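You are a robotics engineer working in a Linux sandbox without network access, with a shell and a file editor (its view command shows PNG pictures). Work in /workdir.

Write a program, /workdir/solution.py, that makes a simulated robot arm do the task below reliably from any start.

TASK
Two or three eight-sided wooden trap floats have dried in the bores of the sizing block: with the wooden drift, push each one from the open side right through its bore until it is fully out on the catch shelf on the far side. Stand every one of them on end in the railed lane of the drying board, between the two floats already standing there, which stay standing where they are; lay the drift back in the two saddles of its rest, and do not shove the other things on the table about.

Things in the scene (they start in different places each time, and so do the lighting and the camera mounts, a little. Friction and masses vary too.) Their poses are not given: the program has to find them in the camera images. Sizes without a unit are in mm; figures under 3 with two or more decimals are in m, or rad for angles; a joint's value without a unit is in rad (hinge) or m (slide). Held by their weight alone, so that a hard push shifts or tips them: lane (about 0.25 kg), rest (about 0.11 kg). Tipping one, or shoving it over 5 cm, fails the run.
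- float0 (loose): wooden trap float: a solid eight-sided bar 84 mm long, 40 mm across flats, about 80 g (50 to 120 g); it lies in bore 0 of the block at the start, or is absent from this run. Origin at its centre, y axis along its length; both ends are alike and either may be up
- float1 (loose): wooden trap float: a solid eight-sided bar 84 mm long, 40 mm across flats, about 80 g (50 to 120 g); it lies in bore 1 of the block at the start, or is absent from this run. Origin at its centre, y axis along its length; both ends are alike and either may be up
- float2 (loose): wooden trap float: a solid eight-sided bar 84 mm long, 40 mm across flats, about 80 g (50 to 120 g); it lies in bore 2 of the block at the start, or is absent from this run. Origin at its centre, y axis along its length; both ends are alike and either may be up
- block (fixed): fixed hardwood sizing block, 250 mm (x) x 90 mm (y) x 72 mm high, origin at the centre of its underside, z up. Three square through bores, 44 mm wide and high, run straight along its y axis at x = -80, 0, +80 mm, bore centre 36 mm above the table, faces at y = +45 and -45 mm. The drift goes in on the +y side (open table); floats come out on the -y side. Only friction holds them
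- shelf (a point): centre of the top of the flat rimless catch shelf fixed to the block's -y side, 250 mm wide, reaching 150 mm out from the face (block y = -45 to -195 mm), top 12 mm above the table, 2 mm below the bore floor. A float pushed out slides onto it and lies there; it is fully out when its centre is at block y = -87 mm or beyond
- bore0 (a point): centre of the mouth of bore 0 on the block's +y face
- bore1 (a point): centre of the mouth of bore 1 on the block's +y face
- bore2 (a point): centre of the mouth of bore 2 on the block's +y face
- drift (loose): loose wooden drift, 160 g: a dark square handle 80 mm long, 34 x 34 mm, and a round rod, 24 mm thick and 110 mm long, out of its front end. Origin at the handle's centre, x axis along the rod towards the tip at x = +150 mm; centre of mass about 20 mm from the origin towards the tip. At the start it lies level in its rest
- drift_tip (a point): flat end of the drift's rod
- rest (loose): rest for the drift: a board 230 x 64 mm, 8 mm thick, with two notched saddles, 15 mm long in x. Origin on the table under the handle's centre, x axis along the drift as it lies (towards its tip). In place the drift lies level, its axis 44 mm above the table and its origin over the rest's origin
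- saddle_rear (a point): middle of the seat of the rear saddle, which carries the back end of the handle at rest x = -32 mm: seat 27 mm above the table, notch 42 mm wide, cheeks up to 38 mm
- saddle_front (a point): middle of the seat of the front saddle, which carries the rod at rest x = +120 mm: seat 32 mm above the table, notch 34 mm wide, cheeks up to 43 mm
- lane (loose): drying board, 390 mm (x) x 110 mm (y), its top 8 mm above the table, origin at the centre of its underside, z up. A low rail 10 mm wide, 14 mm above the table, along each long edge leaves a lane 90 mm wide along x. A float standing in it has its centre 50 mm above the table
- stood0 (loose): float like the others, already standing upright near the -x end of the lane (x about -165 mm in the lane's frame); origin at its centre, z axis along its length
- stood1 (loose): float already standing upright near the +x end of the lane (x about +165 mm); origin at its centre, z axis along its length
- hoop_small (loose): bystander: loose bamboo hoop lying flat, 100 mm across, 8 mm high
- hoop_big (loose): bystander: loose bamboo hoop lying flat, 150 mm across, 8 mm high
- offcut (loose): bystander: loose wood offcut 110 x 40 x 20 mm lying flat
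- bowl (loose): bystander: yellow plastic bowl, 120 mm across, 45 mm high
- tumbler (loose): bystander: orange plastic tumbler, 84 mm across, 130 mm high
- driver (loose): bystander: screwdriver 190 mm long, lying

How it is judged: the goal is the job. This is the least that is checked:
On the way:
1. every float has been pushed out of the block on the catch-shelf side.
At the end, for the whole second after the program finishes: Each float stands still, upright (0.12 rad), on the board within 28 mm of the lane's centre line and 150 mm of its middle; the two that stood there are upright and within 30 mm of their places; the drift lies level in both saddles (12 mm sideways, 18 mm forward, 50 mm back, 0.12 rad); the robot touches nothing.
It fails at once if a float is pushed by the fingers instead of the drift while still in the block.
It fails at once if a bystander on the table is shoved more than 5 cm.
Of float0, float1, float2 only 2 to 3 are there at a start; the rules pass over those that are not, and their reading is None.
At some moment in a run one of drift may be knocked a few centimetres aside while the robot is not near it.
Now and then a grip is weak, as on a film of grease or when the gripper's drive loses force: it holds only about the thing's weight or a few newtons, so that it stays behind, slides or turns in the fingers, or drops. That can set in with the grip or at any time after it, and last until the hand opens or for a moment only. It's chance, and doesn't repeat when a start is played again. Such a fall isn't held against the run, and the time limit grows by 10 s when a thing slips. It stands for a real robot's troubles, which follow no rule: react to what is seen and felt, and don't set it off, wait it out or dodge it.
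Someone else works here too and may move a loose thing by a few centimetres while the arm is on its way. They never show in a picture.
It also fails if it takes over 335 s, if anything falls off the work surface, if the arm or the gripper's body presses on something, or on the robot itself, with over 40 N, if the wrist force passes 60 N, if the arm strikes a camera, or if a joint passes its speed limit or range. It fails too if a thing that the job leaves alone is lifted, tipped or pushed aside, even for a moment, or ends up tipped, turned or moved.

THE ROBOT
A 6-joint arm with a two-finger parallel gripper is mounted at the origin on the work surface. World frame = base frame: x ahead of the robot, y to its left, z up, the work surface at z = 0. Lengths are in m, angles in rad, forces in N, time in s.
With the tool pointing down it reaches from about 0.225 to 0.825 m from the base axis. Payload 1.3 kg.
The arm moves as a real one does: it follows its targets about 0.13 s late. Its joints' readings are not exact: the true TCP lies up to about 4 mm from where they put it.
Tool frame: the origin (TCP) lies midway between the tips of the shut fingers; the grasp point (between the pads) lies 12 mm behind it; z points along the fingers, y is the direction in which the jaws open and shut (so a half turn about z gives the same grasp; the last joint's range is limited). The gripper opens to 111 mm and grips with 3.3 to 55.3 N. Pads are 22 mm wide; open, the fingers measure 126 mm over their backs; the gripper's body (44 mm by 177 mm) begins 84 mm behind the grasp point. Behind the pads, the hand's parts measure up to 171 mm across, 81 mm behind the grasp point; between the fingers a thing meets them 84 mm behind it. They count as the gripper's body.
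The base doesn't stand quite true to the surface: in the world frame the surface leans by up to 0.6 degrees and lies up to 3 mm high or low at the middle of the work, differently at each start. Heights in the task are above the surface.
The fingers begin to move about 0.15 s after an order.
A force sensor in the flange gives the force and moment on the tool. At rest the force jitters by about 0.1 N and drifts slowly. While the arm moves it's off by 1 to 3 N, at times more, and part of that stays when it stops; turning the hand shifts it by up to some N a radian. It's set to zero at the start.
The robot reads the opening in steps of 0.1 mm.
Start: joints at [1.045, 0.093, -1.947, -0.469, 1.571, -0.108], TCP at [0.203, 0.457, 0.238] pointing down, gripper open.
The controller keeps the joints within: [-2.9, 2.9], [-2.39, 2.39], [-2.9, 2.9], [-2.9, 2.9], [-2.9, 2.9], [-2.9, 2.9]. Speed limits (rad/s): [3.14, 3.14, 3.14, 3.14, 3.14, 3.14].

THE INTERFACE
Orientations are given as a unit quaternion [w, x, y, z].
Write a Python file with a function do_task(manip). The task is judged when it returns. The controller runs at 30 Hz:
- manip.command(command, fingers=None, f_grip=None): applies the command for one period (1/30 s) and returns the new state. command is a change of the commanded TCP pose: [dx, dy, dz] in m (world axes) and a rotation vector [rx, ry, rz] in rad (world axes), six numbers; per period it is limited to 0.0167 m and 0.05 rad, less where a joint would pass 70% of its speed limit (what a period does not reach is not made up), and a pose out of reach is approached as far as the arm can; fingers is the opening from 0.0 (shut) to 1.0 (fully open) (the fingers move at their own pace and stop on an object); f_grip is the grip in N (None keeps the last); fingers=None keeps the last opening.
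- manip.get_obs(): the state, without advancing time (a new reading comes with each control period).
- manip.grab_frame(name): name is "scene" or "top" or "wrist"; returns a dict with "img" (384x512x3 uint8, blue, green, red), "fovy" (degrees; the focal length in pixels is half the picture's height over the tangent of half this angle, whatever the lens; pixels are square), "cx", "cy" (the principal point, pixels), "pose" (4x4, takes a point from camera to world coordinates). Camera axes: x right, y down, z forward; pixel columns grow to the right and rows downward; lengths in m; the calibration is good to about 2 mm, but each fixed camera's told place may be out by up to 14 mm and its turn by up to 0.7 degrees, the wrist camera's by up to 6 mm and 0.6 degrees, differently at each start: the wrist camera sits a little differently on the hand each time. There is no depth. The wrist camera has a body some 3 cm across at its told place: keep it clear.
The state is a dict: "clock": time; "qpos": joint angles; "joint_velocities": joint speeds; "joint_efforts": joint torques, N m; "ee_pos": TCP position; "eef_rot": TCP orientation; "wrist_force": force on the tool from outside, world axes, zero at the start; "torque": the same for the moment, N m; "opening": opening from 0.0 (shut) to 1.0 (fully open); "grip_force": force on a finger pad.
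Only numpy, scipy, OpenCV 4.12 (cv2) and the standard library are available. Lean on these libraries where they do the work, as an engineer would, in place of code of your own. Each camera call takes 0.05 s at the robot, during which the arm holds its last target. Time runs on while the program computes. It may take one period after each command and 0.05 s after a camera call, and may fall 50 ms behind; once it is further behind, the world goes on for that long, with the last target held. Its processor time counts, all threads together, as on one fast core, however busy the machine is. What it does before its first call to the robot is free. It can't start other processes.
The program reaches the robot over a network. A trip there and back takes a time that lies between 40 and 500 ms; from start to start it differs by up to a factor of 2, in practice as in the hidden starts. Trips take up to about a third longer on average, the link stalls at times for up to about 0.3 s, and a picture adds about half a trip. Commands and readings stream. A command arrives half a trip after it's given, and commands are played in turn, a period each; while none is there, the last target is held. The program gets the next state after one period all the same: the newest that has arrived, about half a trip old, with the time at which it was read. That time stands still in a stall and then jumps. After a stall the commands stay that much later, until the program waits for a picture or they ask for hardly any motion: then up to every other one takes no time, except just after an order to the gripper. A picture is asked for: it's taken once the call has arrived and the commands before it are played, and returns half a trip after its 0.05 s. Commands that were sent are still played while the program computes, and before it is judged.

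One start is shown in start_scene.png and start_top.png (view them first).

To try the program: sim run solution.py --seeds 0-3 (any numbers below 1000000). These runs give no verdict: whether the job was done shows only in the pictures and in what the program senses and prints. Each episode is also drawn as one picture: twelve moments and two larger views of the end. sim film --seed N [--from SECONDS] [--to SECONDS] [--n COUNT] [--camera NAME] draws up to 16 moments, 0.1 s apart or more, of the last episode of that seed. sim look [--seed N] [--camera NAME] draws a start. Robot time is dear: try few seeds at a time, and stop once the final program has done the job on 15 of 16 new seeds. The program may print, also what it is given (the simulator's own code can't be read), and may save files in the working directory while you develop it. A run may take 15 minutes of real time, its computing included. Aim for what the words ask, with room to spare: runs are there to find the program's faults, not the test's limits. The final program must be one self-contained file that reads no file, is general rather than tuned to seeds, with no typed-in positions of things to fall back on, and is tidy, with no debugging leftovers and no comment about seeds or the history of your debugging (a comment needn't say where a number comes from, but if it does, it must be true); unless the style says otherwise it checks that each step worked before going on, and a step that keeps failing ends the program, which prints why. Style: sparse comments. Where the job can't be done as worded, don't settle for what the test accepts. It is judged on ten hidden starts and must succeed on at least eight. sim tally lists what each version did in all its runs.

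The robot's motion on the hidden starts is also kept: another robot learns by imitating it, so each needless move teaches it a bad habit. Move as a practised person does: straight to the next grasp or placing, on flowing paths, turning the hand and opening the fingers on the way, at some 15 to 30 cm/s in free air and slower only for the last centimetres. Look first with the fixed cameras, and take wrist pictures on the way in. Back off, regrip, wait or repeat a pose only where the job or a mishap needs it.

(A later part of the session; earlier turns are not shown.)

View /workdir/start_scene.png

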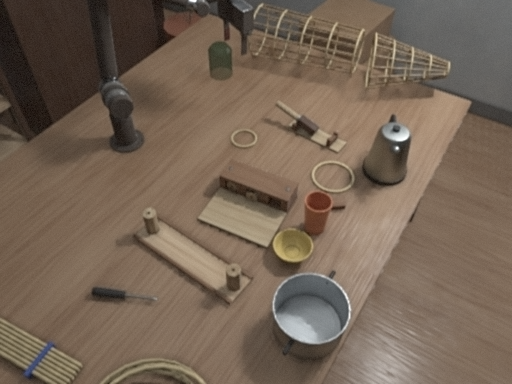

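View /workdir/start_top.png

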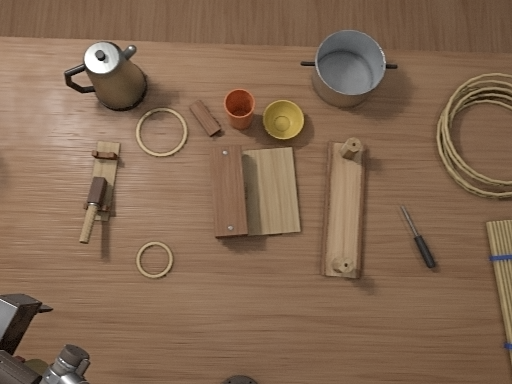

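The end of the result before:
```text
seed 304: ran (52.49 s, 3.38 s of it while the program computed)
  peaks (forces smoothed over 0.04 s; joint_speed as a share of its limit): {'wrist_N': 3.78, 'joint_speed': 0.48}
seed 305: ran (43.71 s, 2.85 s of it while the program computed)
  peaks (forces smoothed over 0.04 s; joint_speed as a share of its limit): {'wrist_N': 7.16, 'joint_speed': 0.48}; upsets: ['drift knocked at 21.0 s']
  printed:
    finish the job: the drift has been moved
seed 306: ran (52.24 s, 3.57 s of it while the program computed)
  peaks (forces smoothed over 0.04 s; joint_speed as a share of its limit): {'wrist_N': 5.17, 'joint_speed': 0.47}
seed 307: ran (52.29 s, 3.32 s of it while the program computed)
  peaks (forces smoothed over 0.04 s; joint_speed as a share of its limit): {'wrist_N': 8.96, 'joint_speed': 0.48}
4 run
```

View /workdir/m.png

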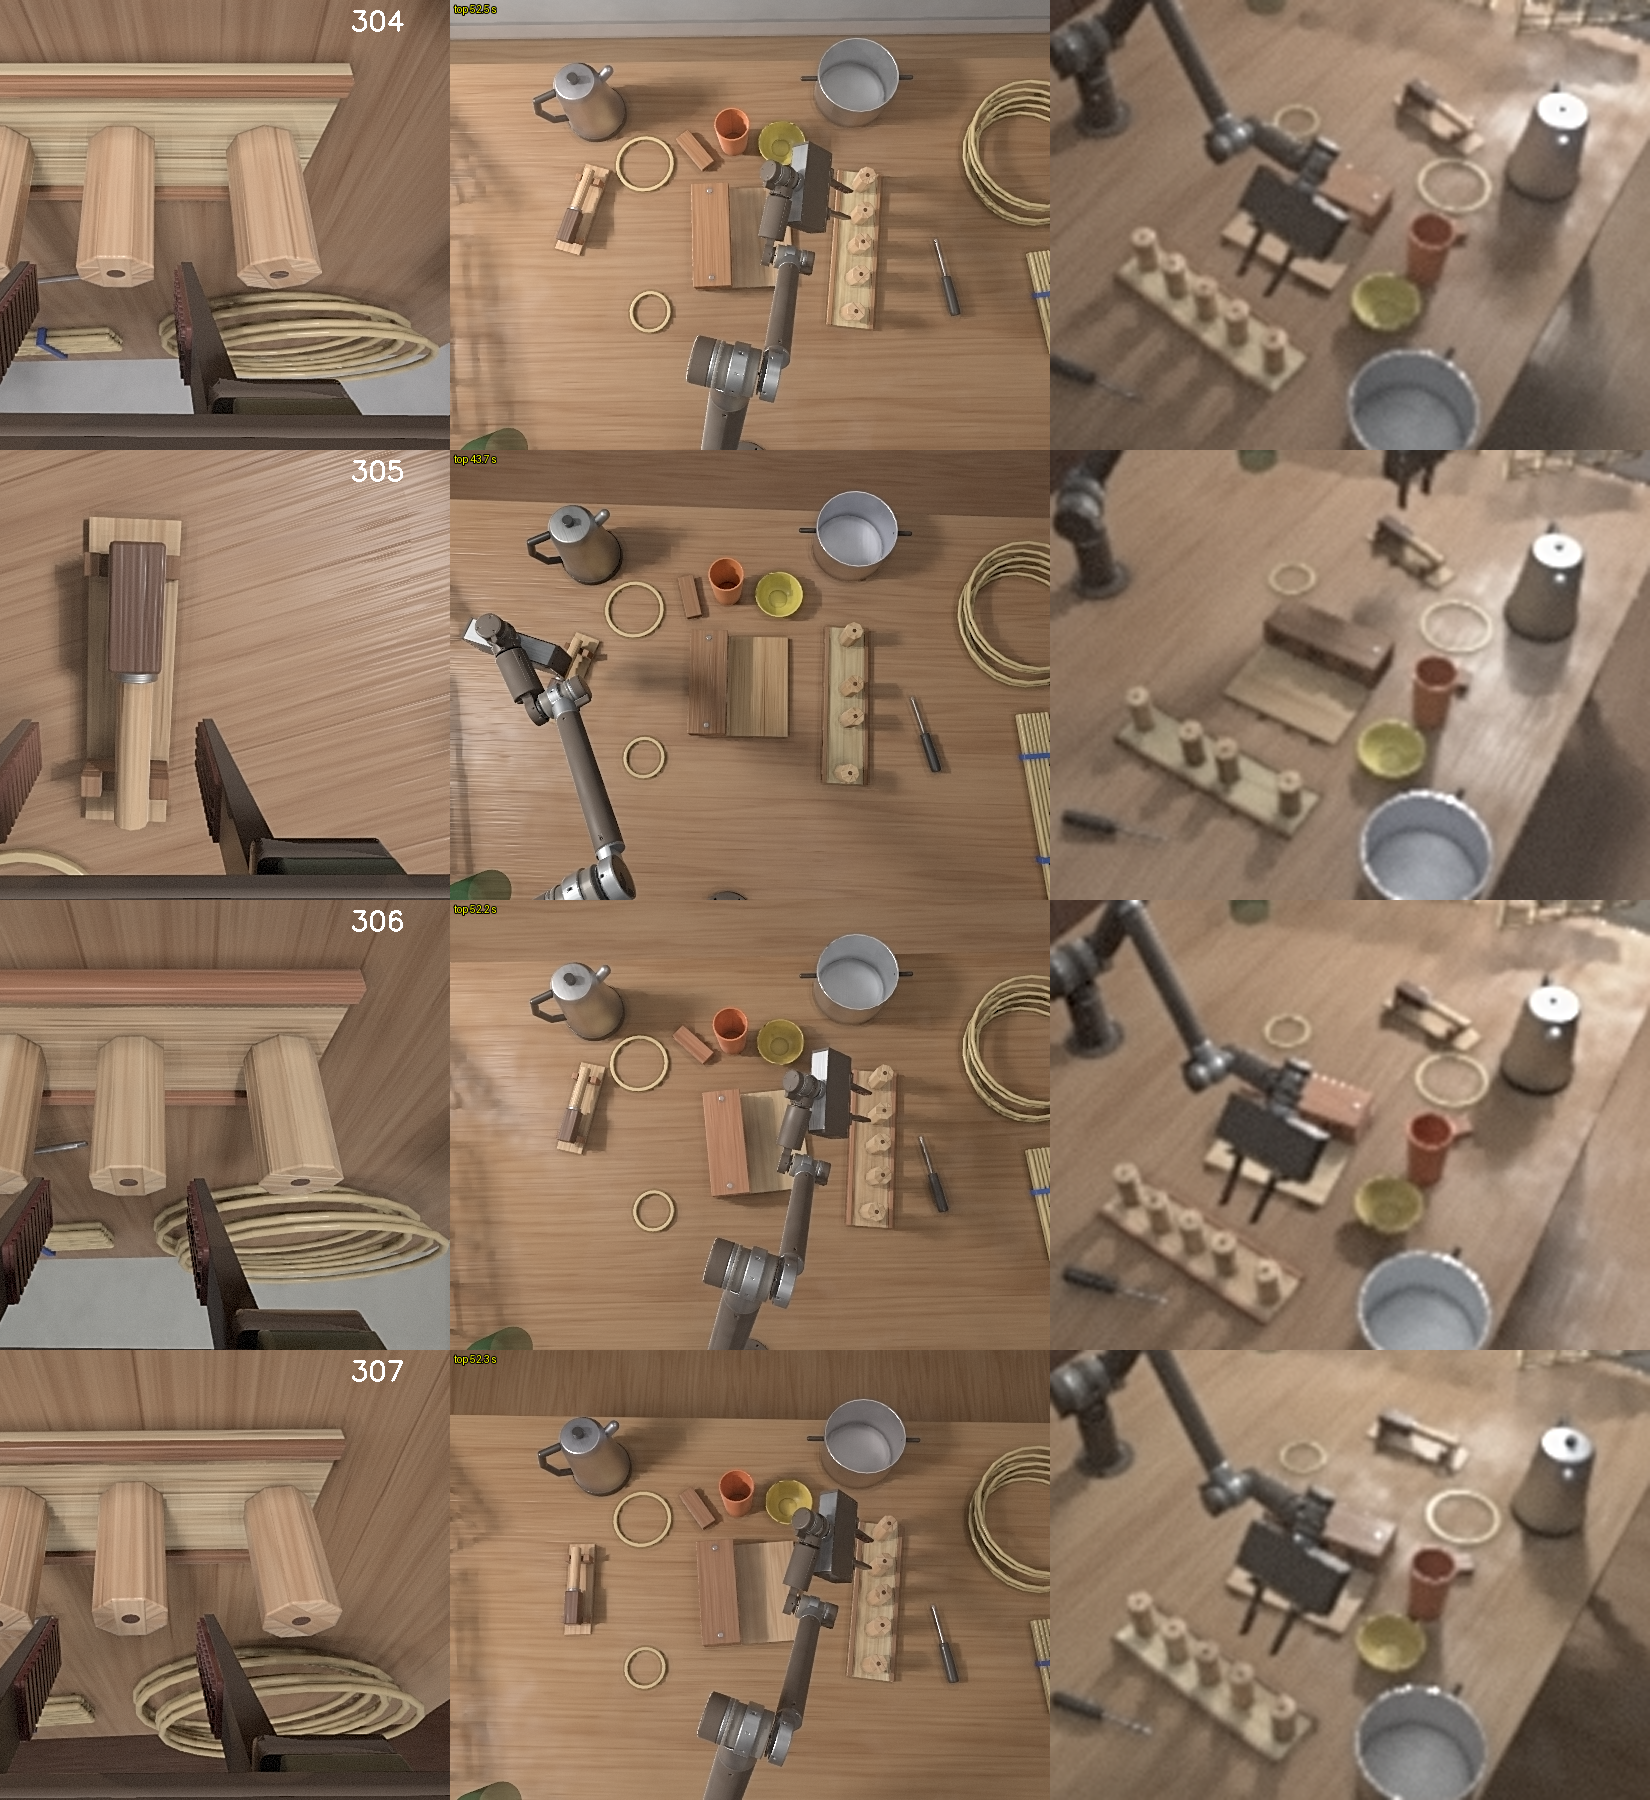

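```bash
cd /workdir && sim run solution.py --seeds 308-311 | grep -v drawn && python3 ends.py 308 309 310 311
```

View /workdir/m.png

```text
seed 308: ran (63.33 s, 4.0 s of it while the program computed)
  peaks (forces smoothed over 0.04 s; joint_speed as a share of its limit): {'wrist_N': 4.45, 'joint_speed': 0.49}; upsets: ['drift knocked at 32.7 s']
  printed:
    push the floats out: the drift dropped or met something
    push the floats out: the drift dropped or met something
    finish the job: the drift has been moved
seed 309: ran (49.84 s, 3.42 s of it while the program computed)
  peaks (forces smoothed over 0.04 s; joint_speed as a share of its limit): {'wrist_N': 8.46, 'joint_speed': 0.5}; upsets: ['drift knocked at 21.0 s']
  printed:
    finish the job: the drift has been moved
seed 310: ran (40.78 s, 2.44 s of it while the program computed)
  peaks (forces smoothed over 0.04 s; joint_speed as a share of its limit): {'wrist_N': 2.93, 'joint_speed': 0.48}
seed 311: ran (51.55 s, 3.2 s of it while the program computed)
  peaks (forces smoothed over 0.04 s; joint_speed as a share of its limit): {'wrist_N': 4.12, 'joint_speed': 0.48}
4 run
```

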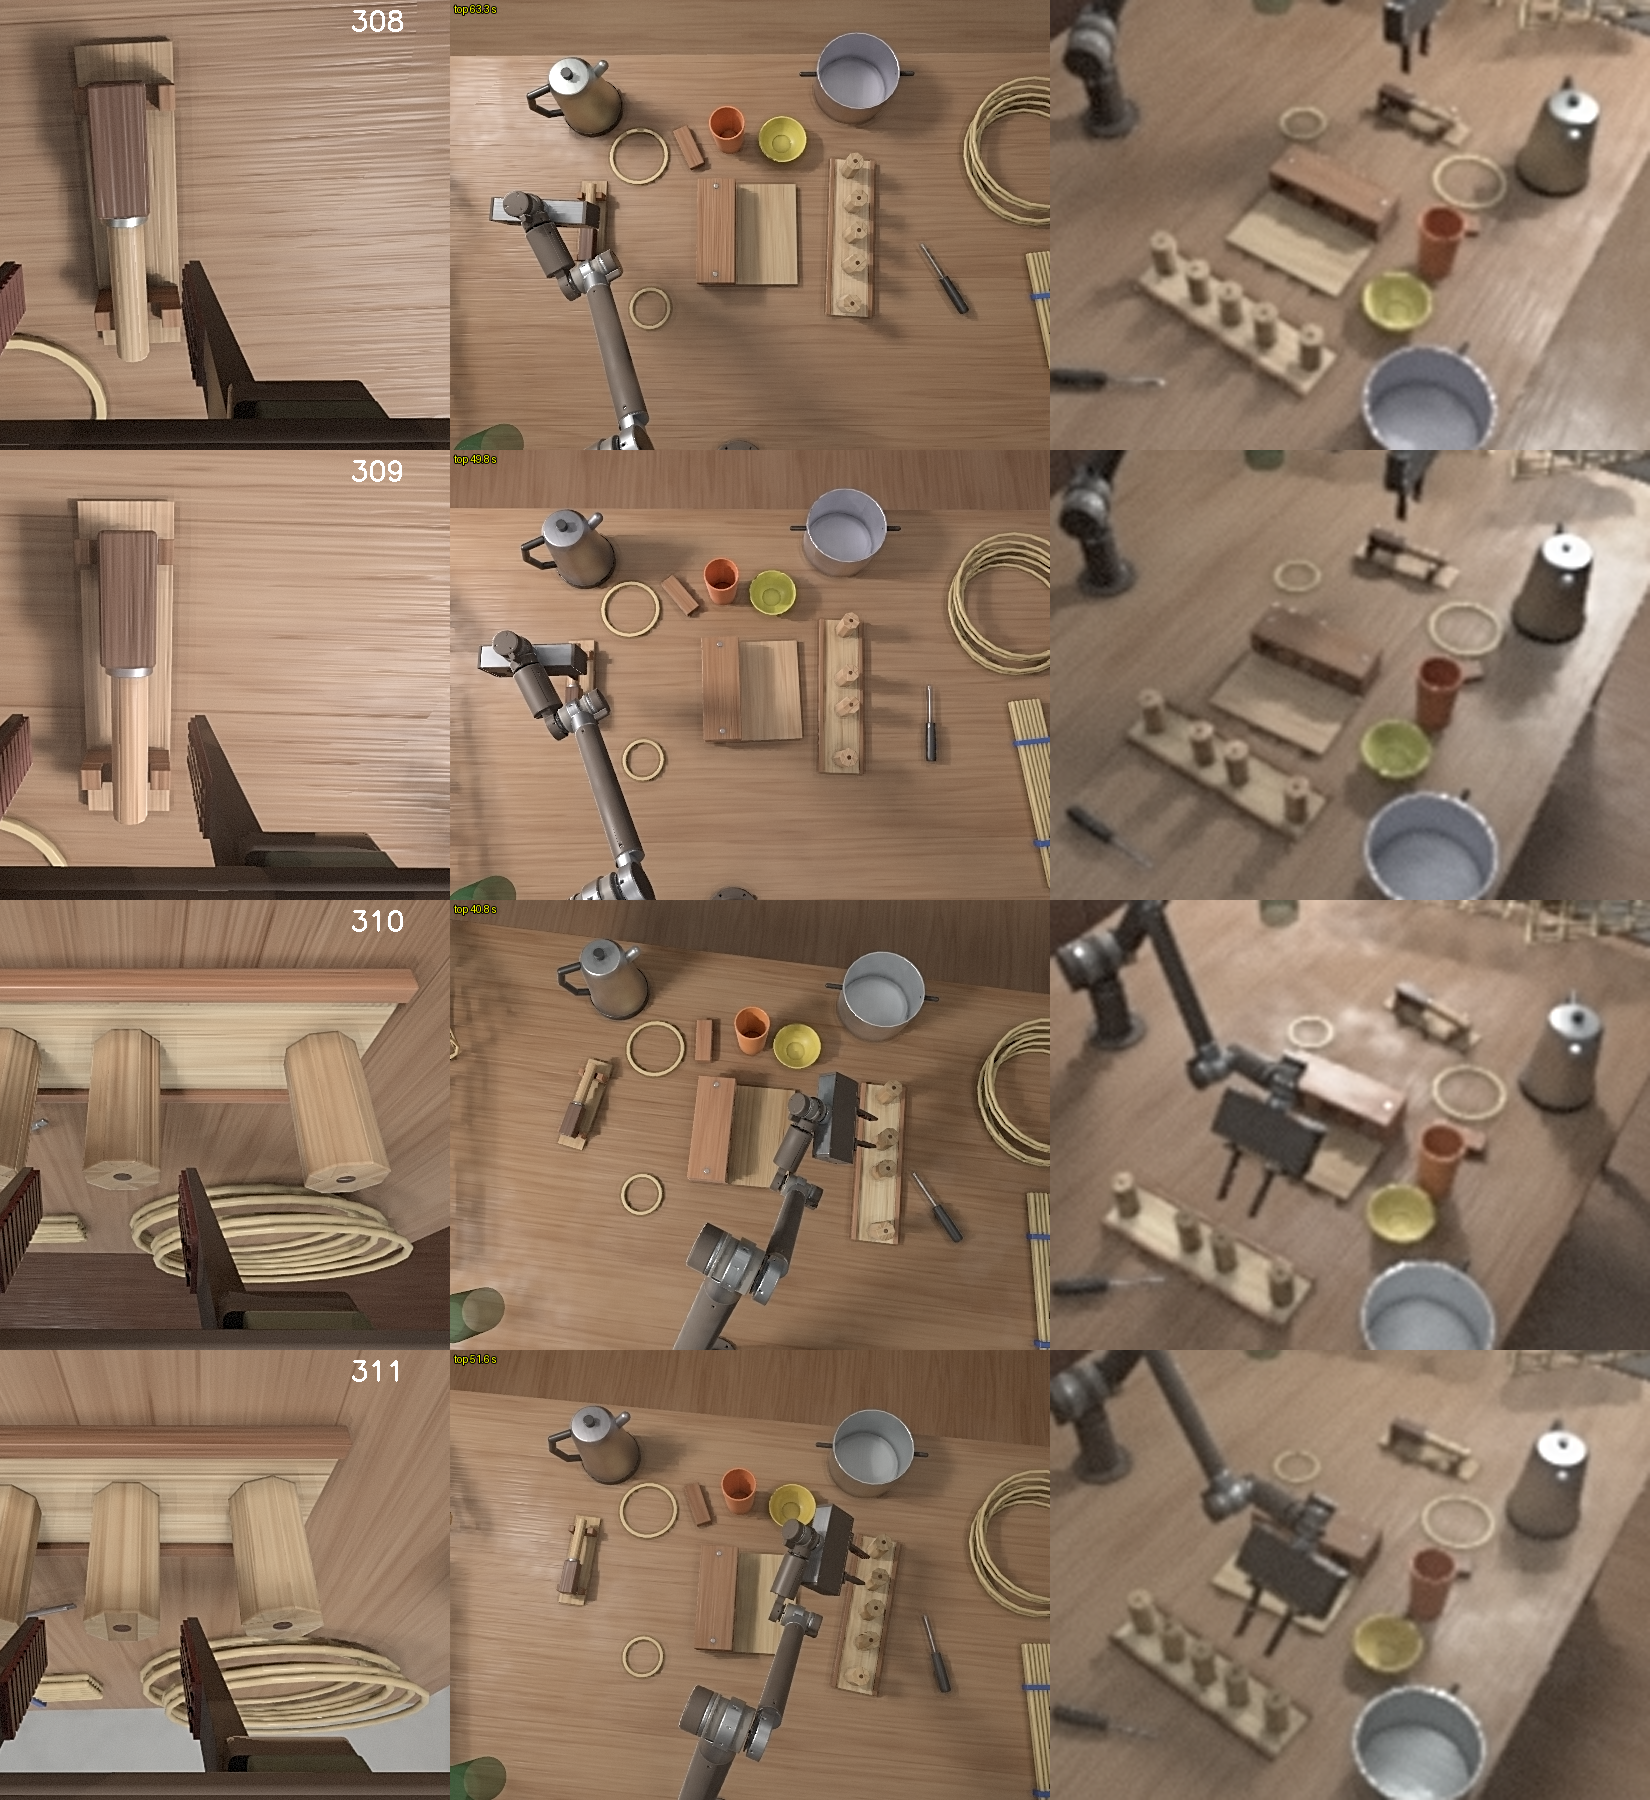

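```bash
cd /workdir && sim run solution.py --seeds 312-315 | grep -v drawn && python3 ends.py 312 313 314 315
```

View /workdir/m.png

```text
seed 312: ran (64.46 s, 3.65 s of it while the program computed)
  peaks (forces smoothed over 0.04 s; joint_speed as a share of its limit): {'wrist_N': 7.08, 'joint_speed': 0.49}; upsets: ['drift knocked at 21.4 s']
  printed:
    stand float1 in the lane: it dropped or met something
    stand float1 in the lane: it dropped or met something
    finish the job: the drift has been moved
seed 313: ran (44.4 s, 2.86 s of it while the program computed)
  peaks (forces smoothed over 0.04 s; joint_speed as a share of its limit): {'wrist_N': 6.75, 'joint_speed': 0.47}; upsets: ['drift knocked at 30.7 s']
  printed:
    finish the job: the drift has been moved
seed 314: ran (63.14 s, 3.94 s of it while the program computed)
  peaks (forces smoothed over 0.04 s; joint_speed as a share of its limit): {'wrist_N': 3.86, 'joint_speed': 0.51}; upsets: ['drift knocked at 35.1 s']
  printed:
    finish the job: the drift has been moved
seed 315: ran (49.08 s, 3.27 s of it while the program computed)
  peaks (forces smoothed over 0.04 s; joint_speed as a share of its limit): {'wrist_N': 6.24, 'joint_speed': 0.51}; upsets: ['drift knocked at 20.7 s']
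  printed:
    finish the job: the drift has been moved
4 run
```

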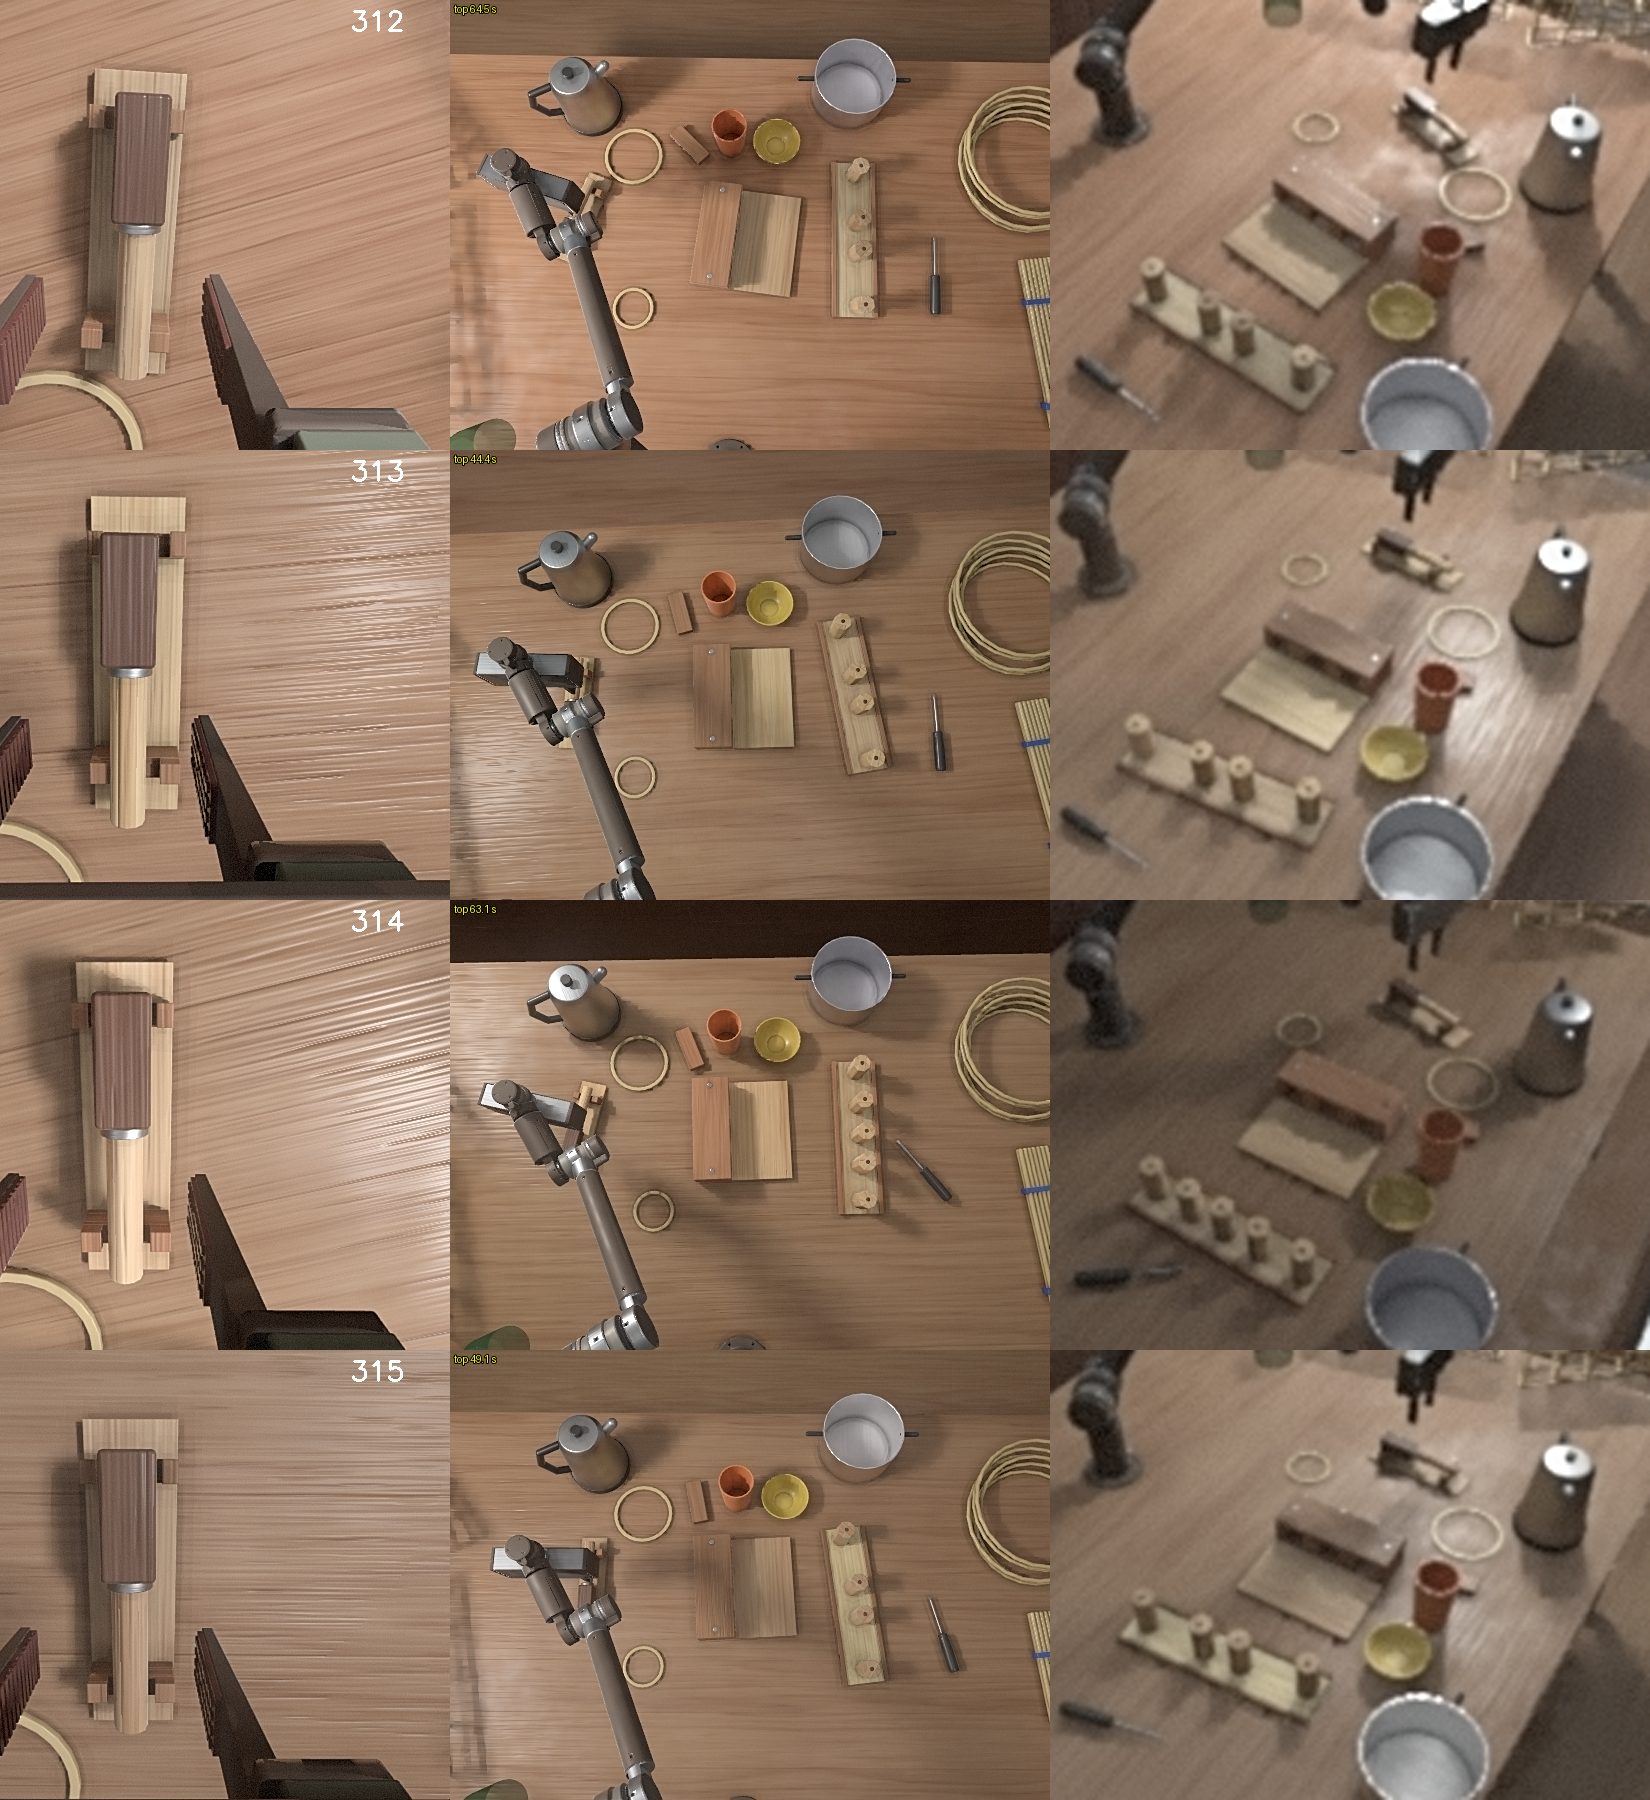

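```bash
cd /workdir && cat > fl.py <<'E'
import subprocess,re,cv2,numpy as np
from util import grid
def film(s,a,b,n,c):
    t=subprocess.run(f'sim film --seed {s} --from {a} --to {b} --n {n} --camera {c}',shell=True,capture_output=True,text=True).stdout
    return cv2.imread(re.search(r'picture: (\S+)',t)[1])
out=[]
for s in (300,301,303,305,309,310,312,313,315):
    im=film(s,2.6,2.7,1,'wrist'); im=cv2.resize(im,None,fx=450/im.shape[0],fy=450/im.shape[0])[:450,:600].copy(); cv2.putText(im,str(s),(500,30),0,.9,(255,255,255),2); out.append(im)
cv2.imwrite('m.png',grid(out,3))
a=[film(300,23,37,16,'wrist'),film(308,5.5,14,16,'wrist'),film(312,23,45,16,'wrist')]
cv2.imwrite('p.png',np.vstack(a))
E
python3 fl.py; sim tally | tail -8; grep -n -i "seed\|debug\|open(\|import" solution.py; wc -l solution.py
```

View /workdir/m.png

View /workdir/p.png

```text
version 7, dev.py: 20 runs, on seeds 100-119; peak wrist force 3 N, highest fall 0 mm, largest shift of a thing to be left alone 0 mm
version 8, dev.py: 5 runs, on seeds 8,200-203; peak wrist force 20 N, highest fall 3 mm, largest shift of a thing to be left alone 0 mm
version 9, dev.py: 4 runs, on seeds 204-207; peak wrist force 21 N, highest fall 0 mm, largest shift of a thing to be left alone 1 mm
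version 10, dev.py: 2 runs, on seeds 204-205; peak wrist force 5 N, highest fall 40 mm, largest shift of a thing to be left alone 0 mm
version 11, dev.py: 2 runs, on seeds 201,206; peak wrist force 11 N, highest fall 21 mm, largest shift of a thing to be left alone 0 mm
version 12, dev.py: 1 runs, on seeds 208; peak wrist force 13 N, highest fall 7 mm, largest shift of a thing to be left alone 0 mm
version 13, dev.py: 2 runs, on seeds 209-210; peak wrist force 6 N, highest fall 0 mm, largest shift of a thing to be left alone 0 mm
version 14, solution.py as it stands: 16 runs, on seeds 300-315; peak wrist force 9 N, highest fall 3 mm, largest shift of a thing to be left alone 0 mm
2:from itertools import combinations, product
4:import cv2
5:import numpy as np
6:from scipy.ndimage import gaussian_filter1d, maximum_filter1d
7:from scipy.spatial import ConvexHull
8:from scipy.spatial.transform import Rotation
1306 solution.py
```

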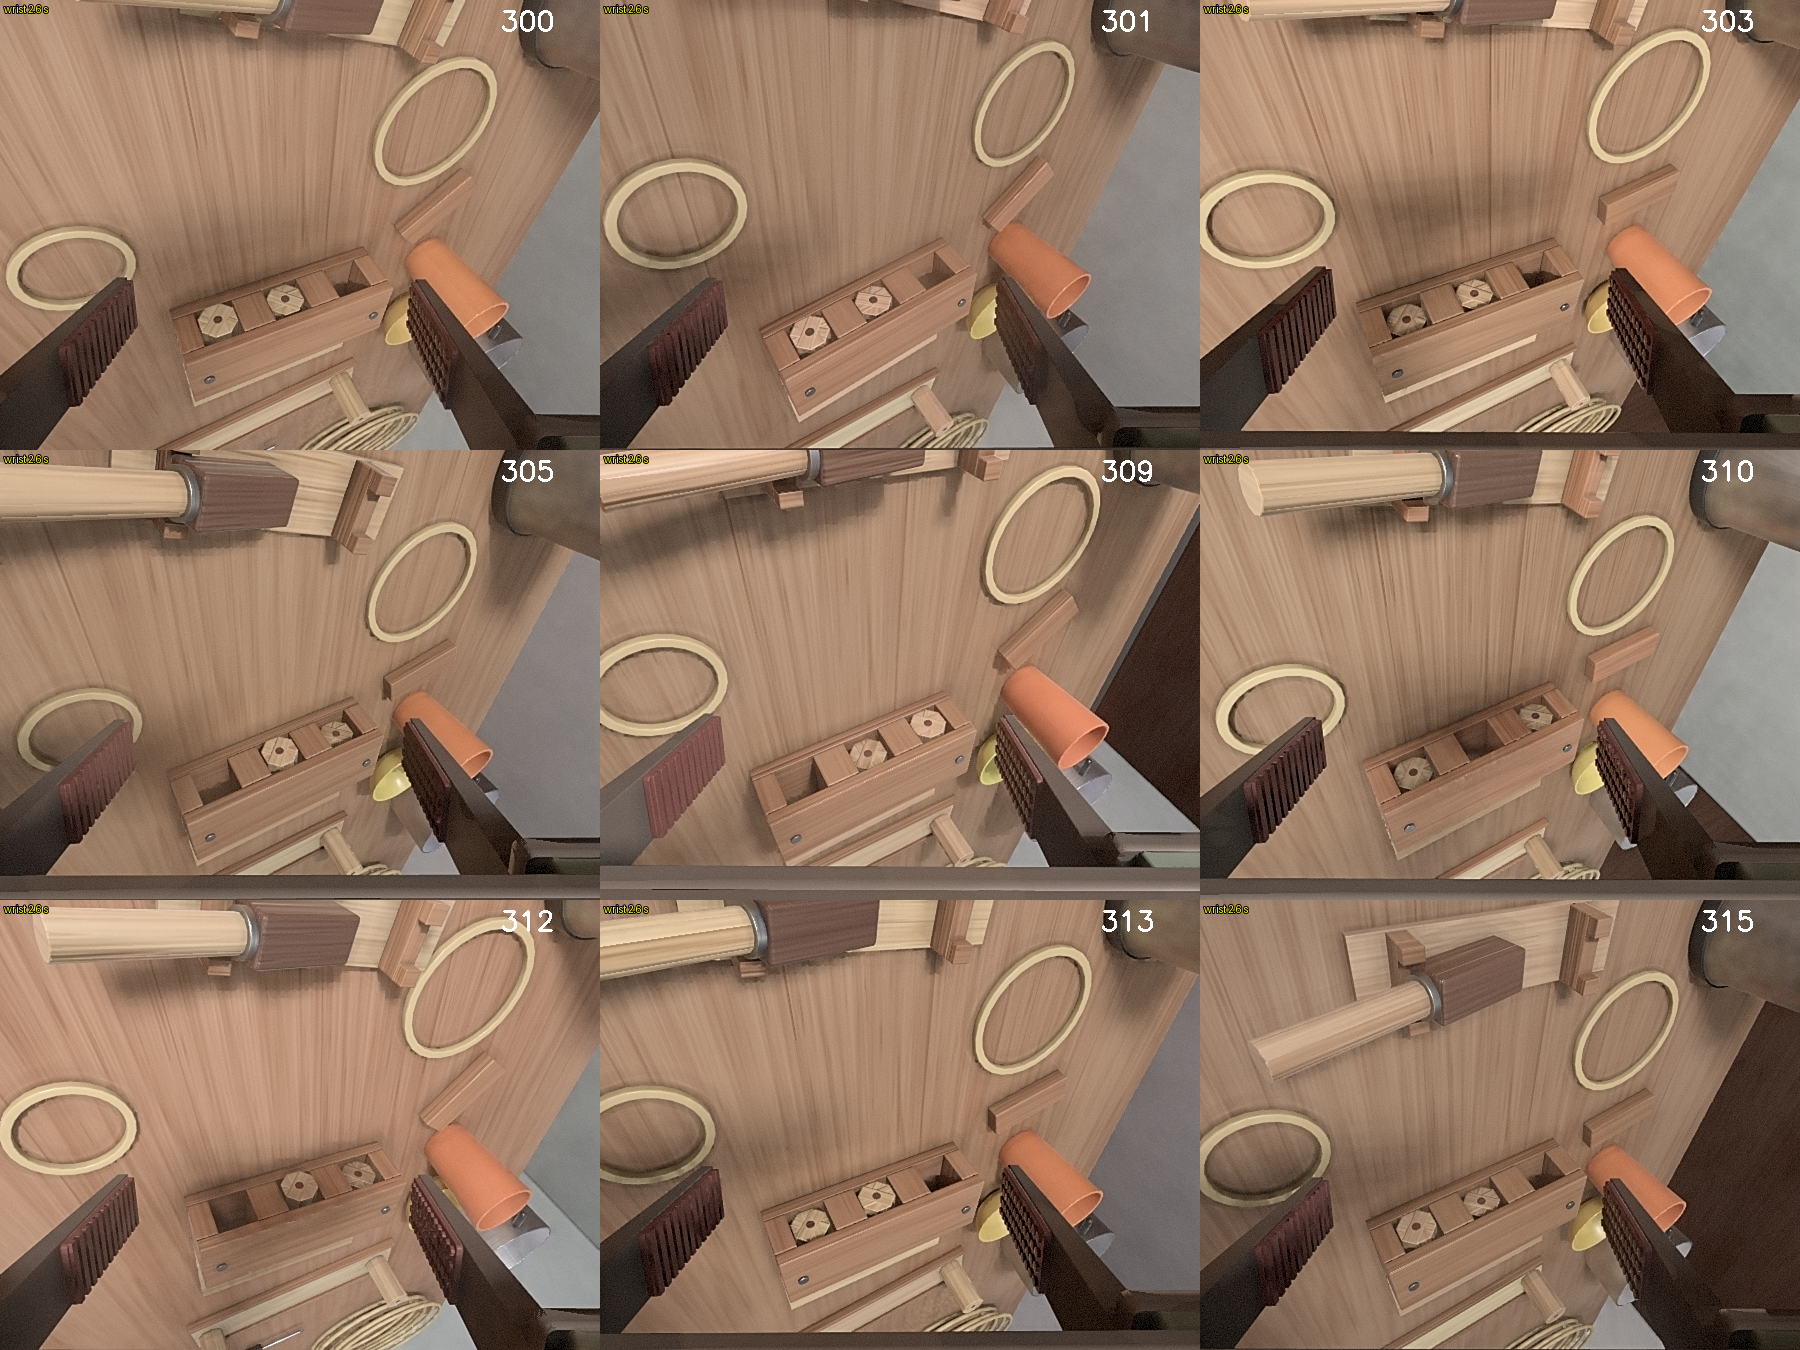

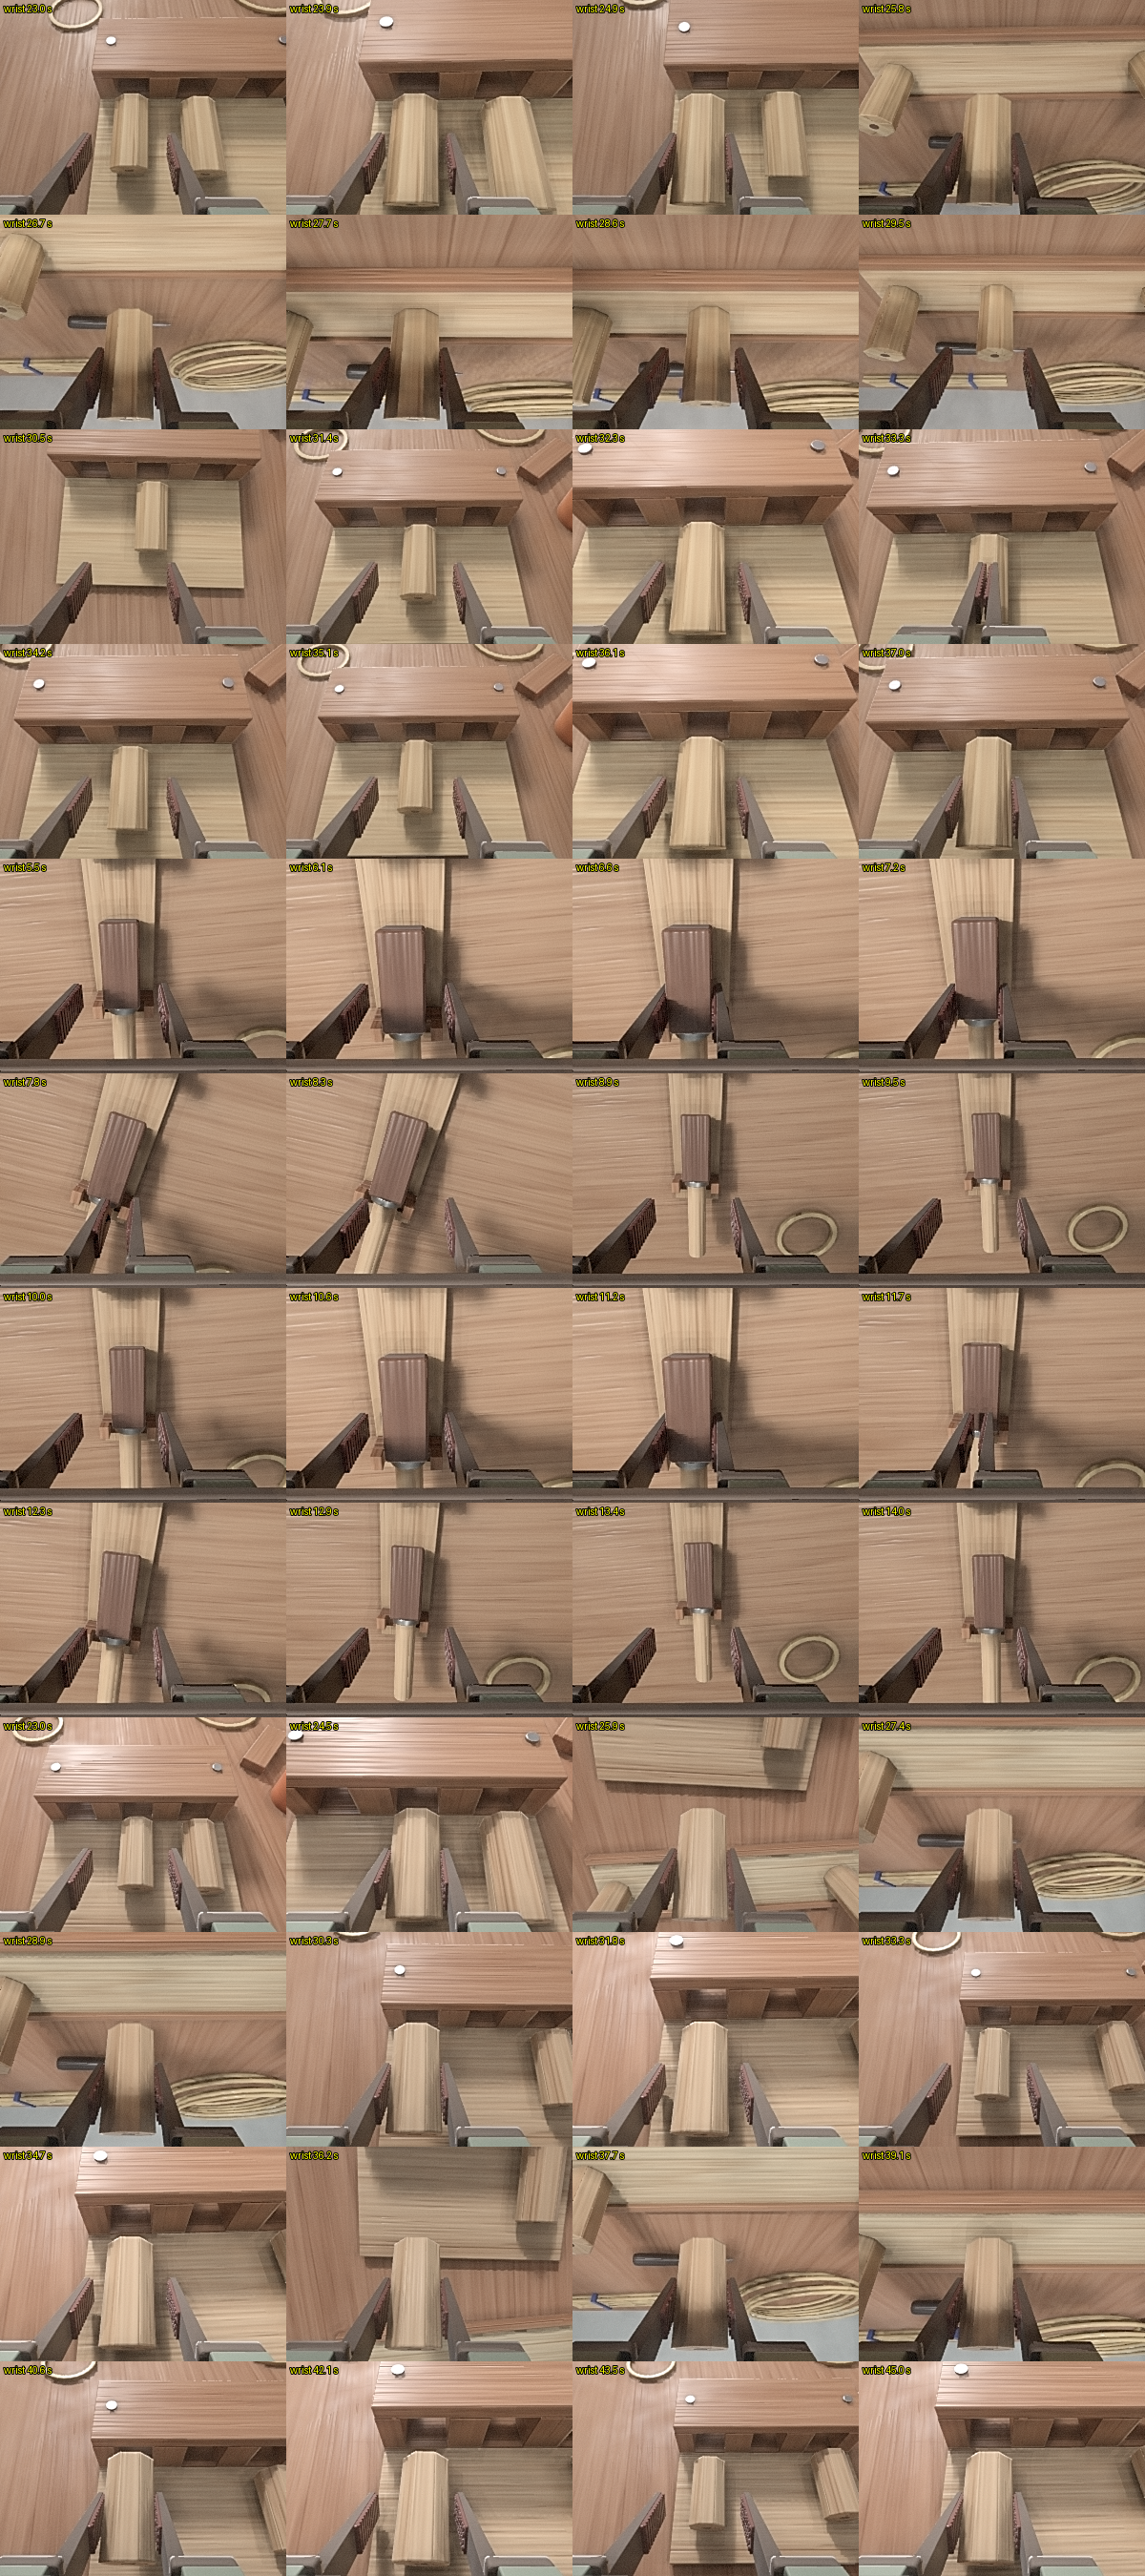

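```bash
cd /workdir && python3 - <<'E'
import subprocess,re,cv2,numpy as np
def film(s,a,b,n,c):
    t=subprocess.run(f'sim film --seed {s} --from {a} --to {b} --n {n} --camera {c}',shell=True,capture_output=True,text=True).stdout
    return cv2.imread(re.search(r'picture: (\S+)',t)[1])
cv2.imwrite('p.png',np.vstack([film(312,27.6,28.7,12,'wrist'),film(312,38.3,39.4,12,'wrist'),film(312,48.6,50.8,12,'wrist')]))
E
```

View /workdir/p.png

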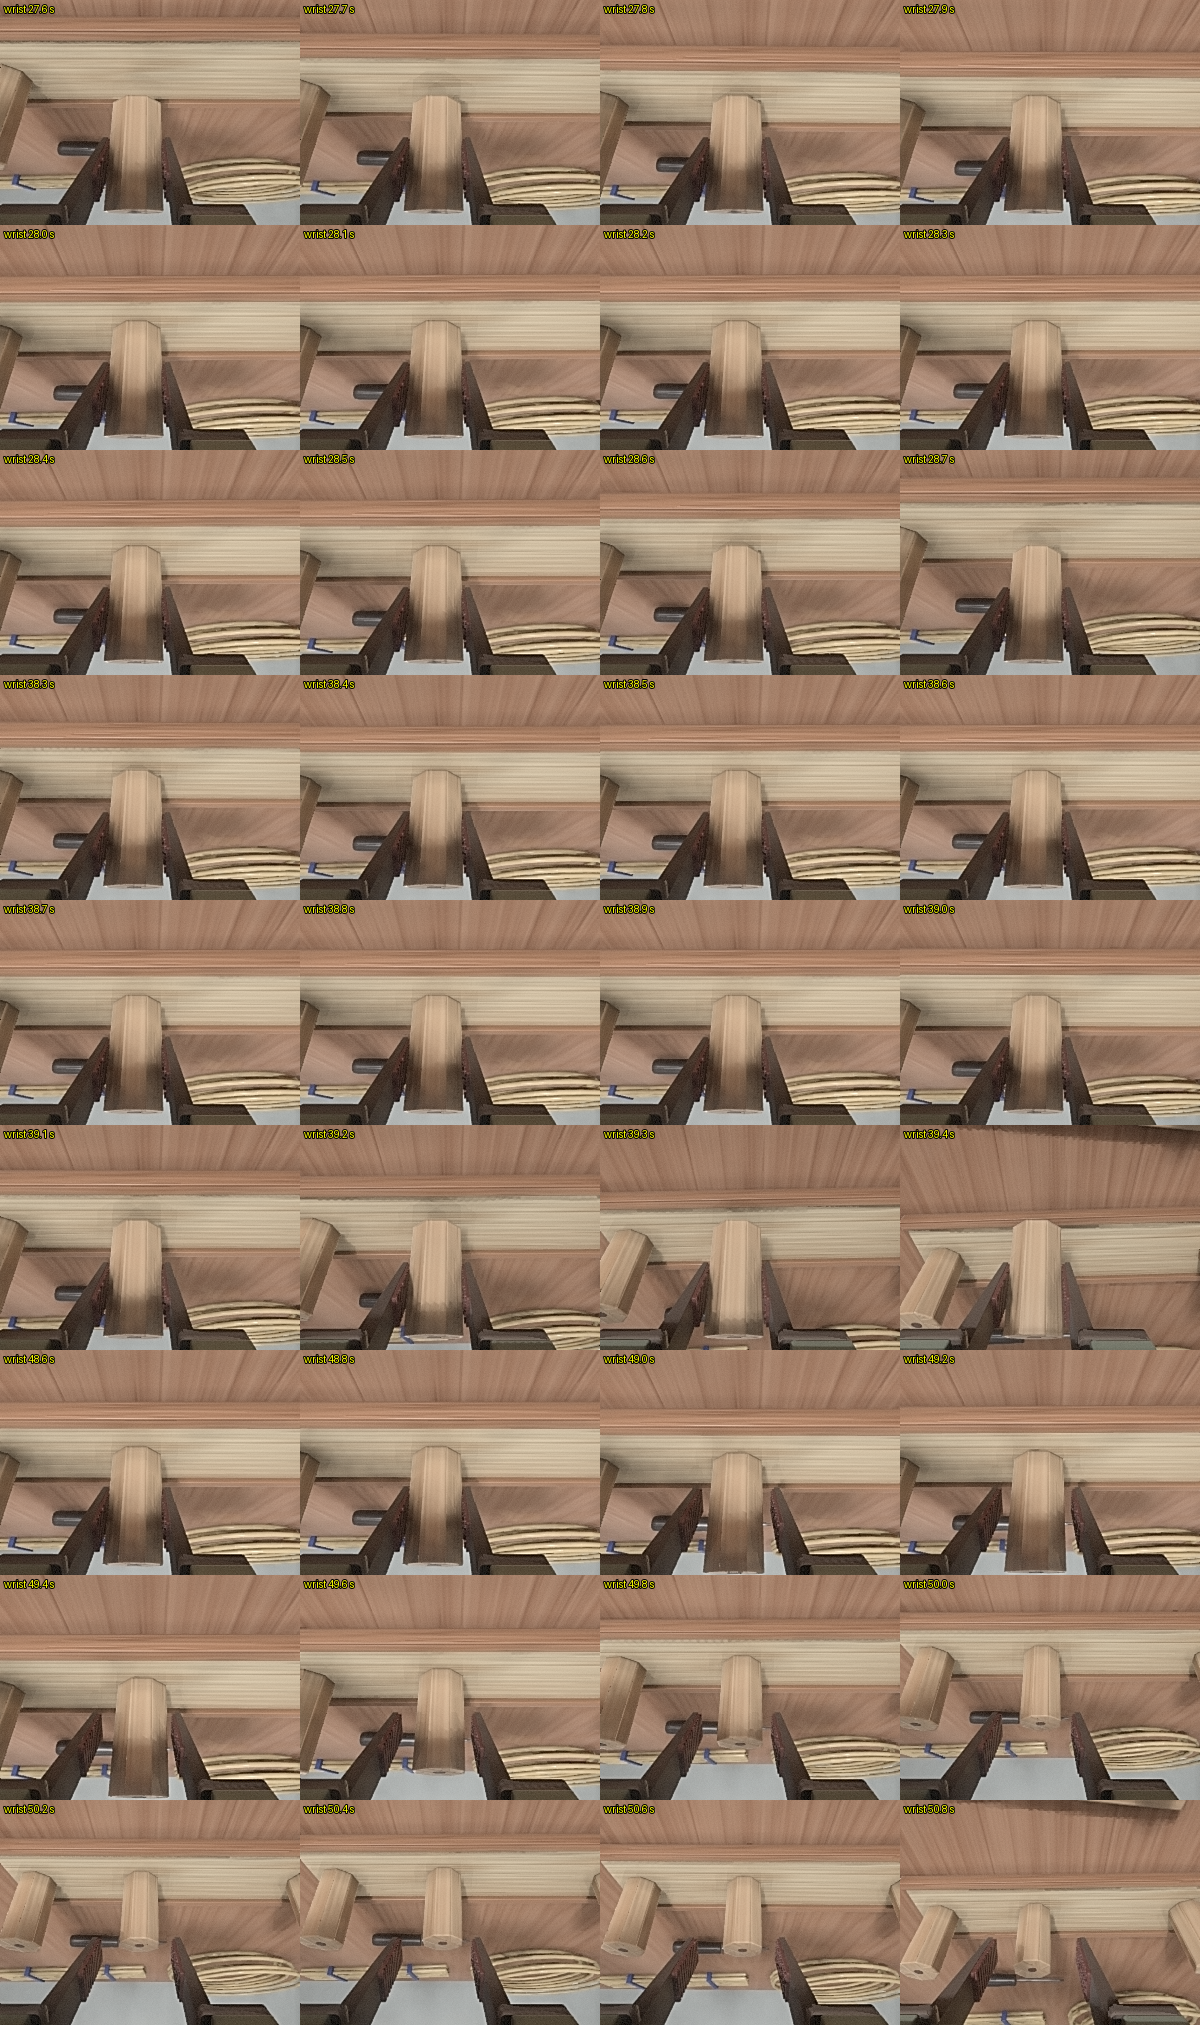

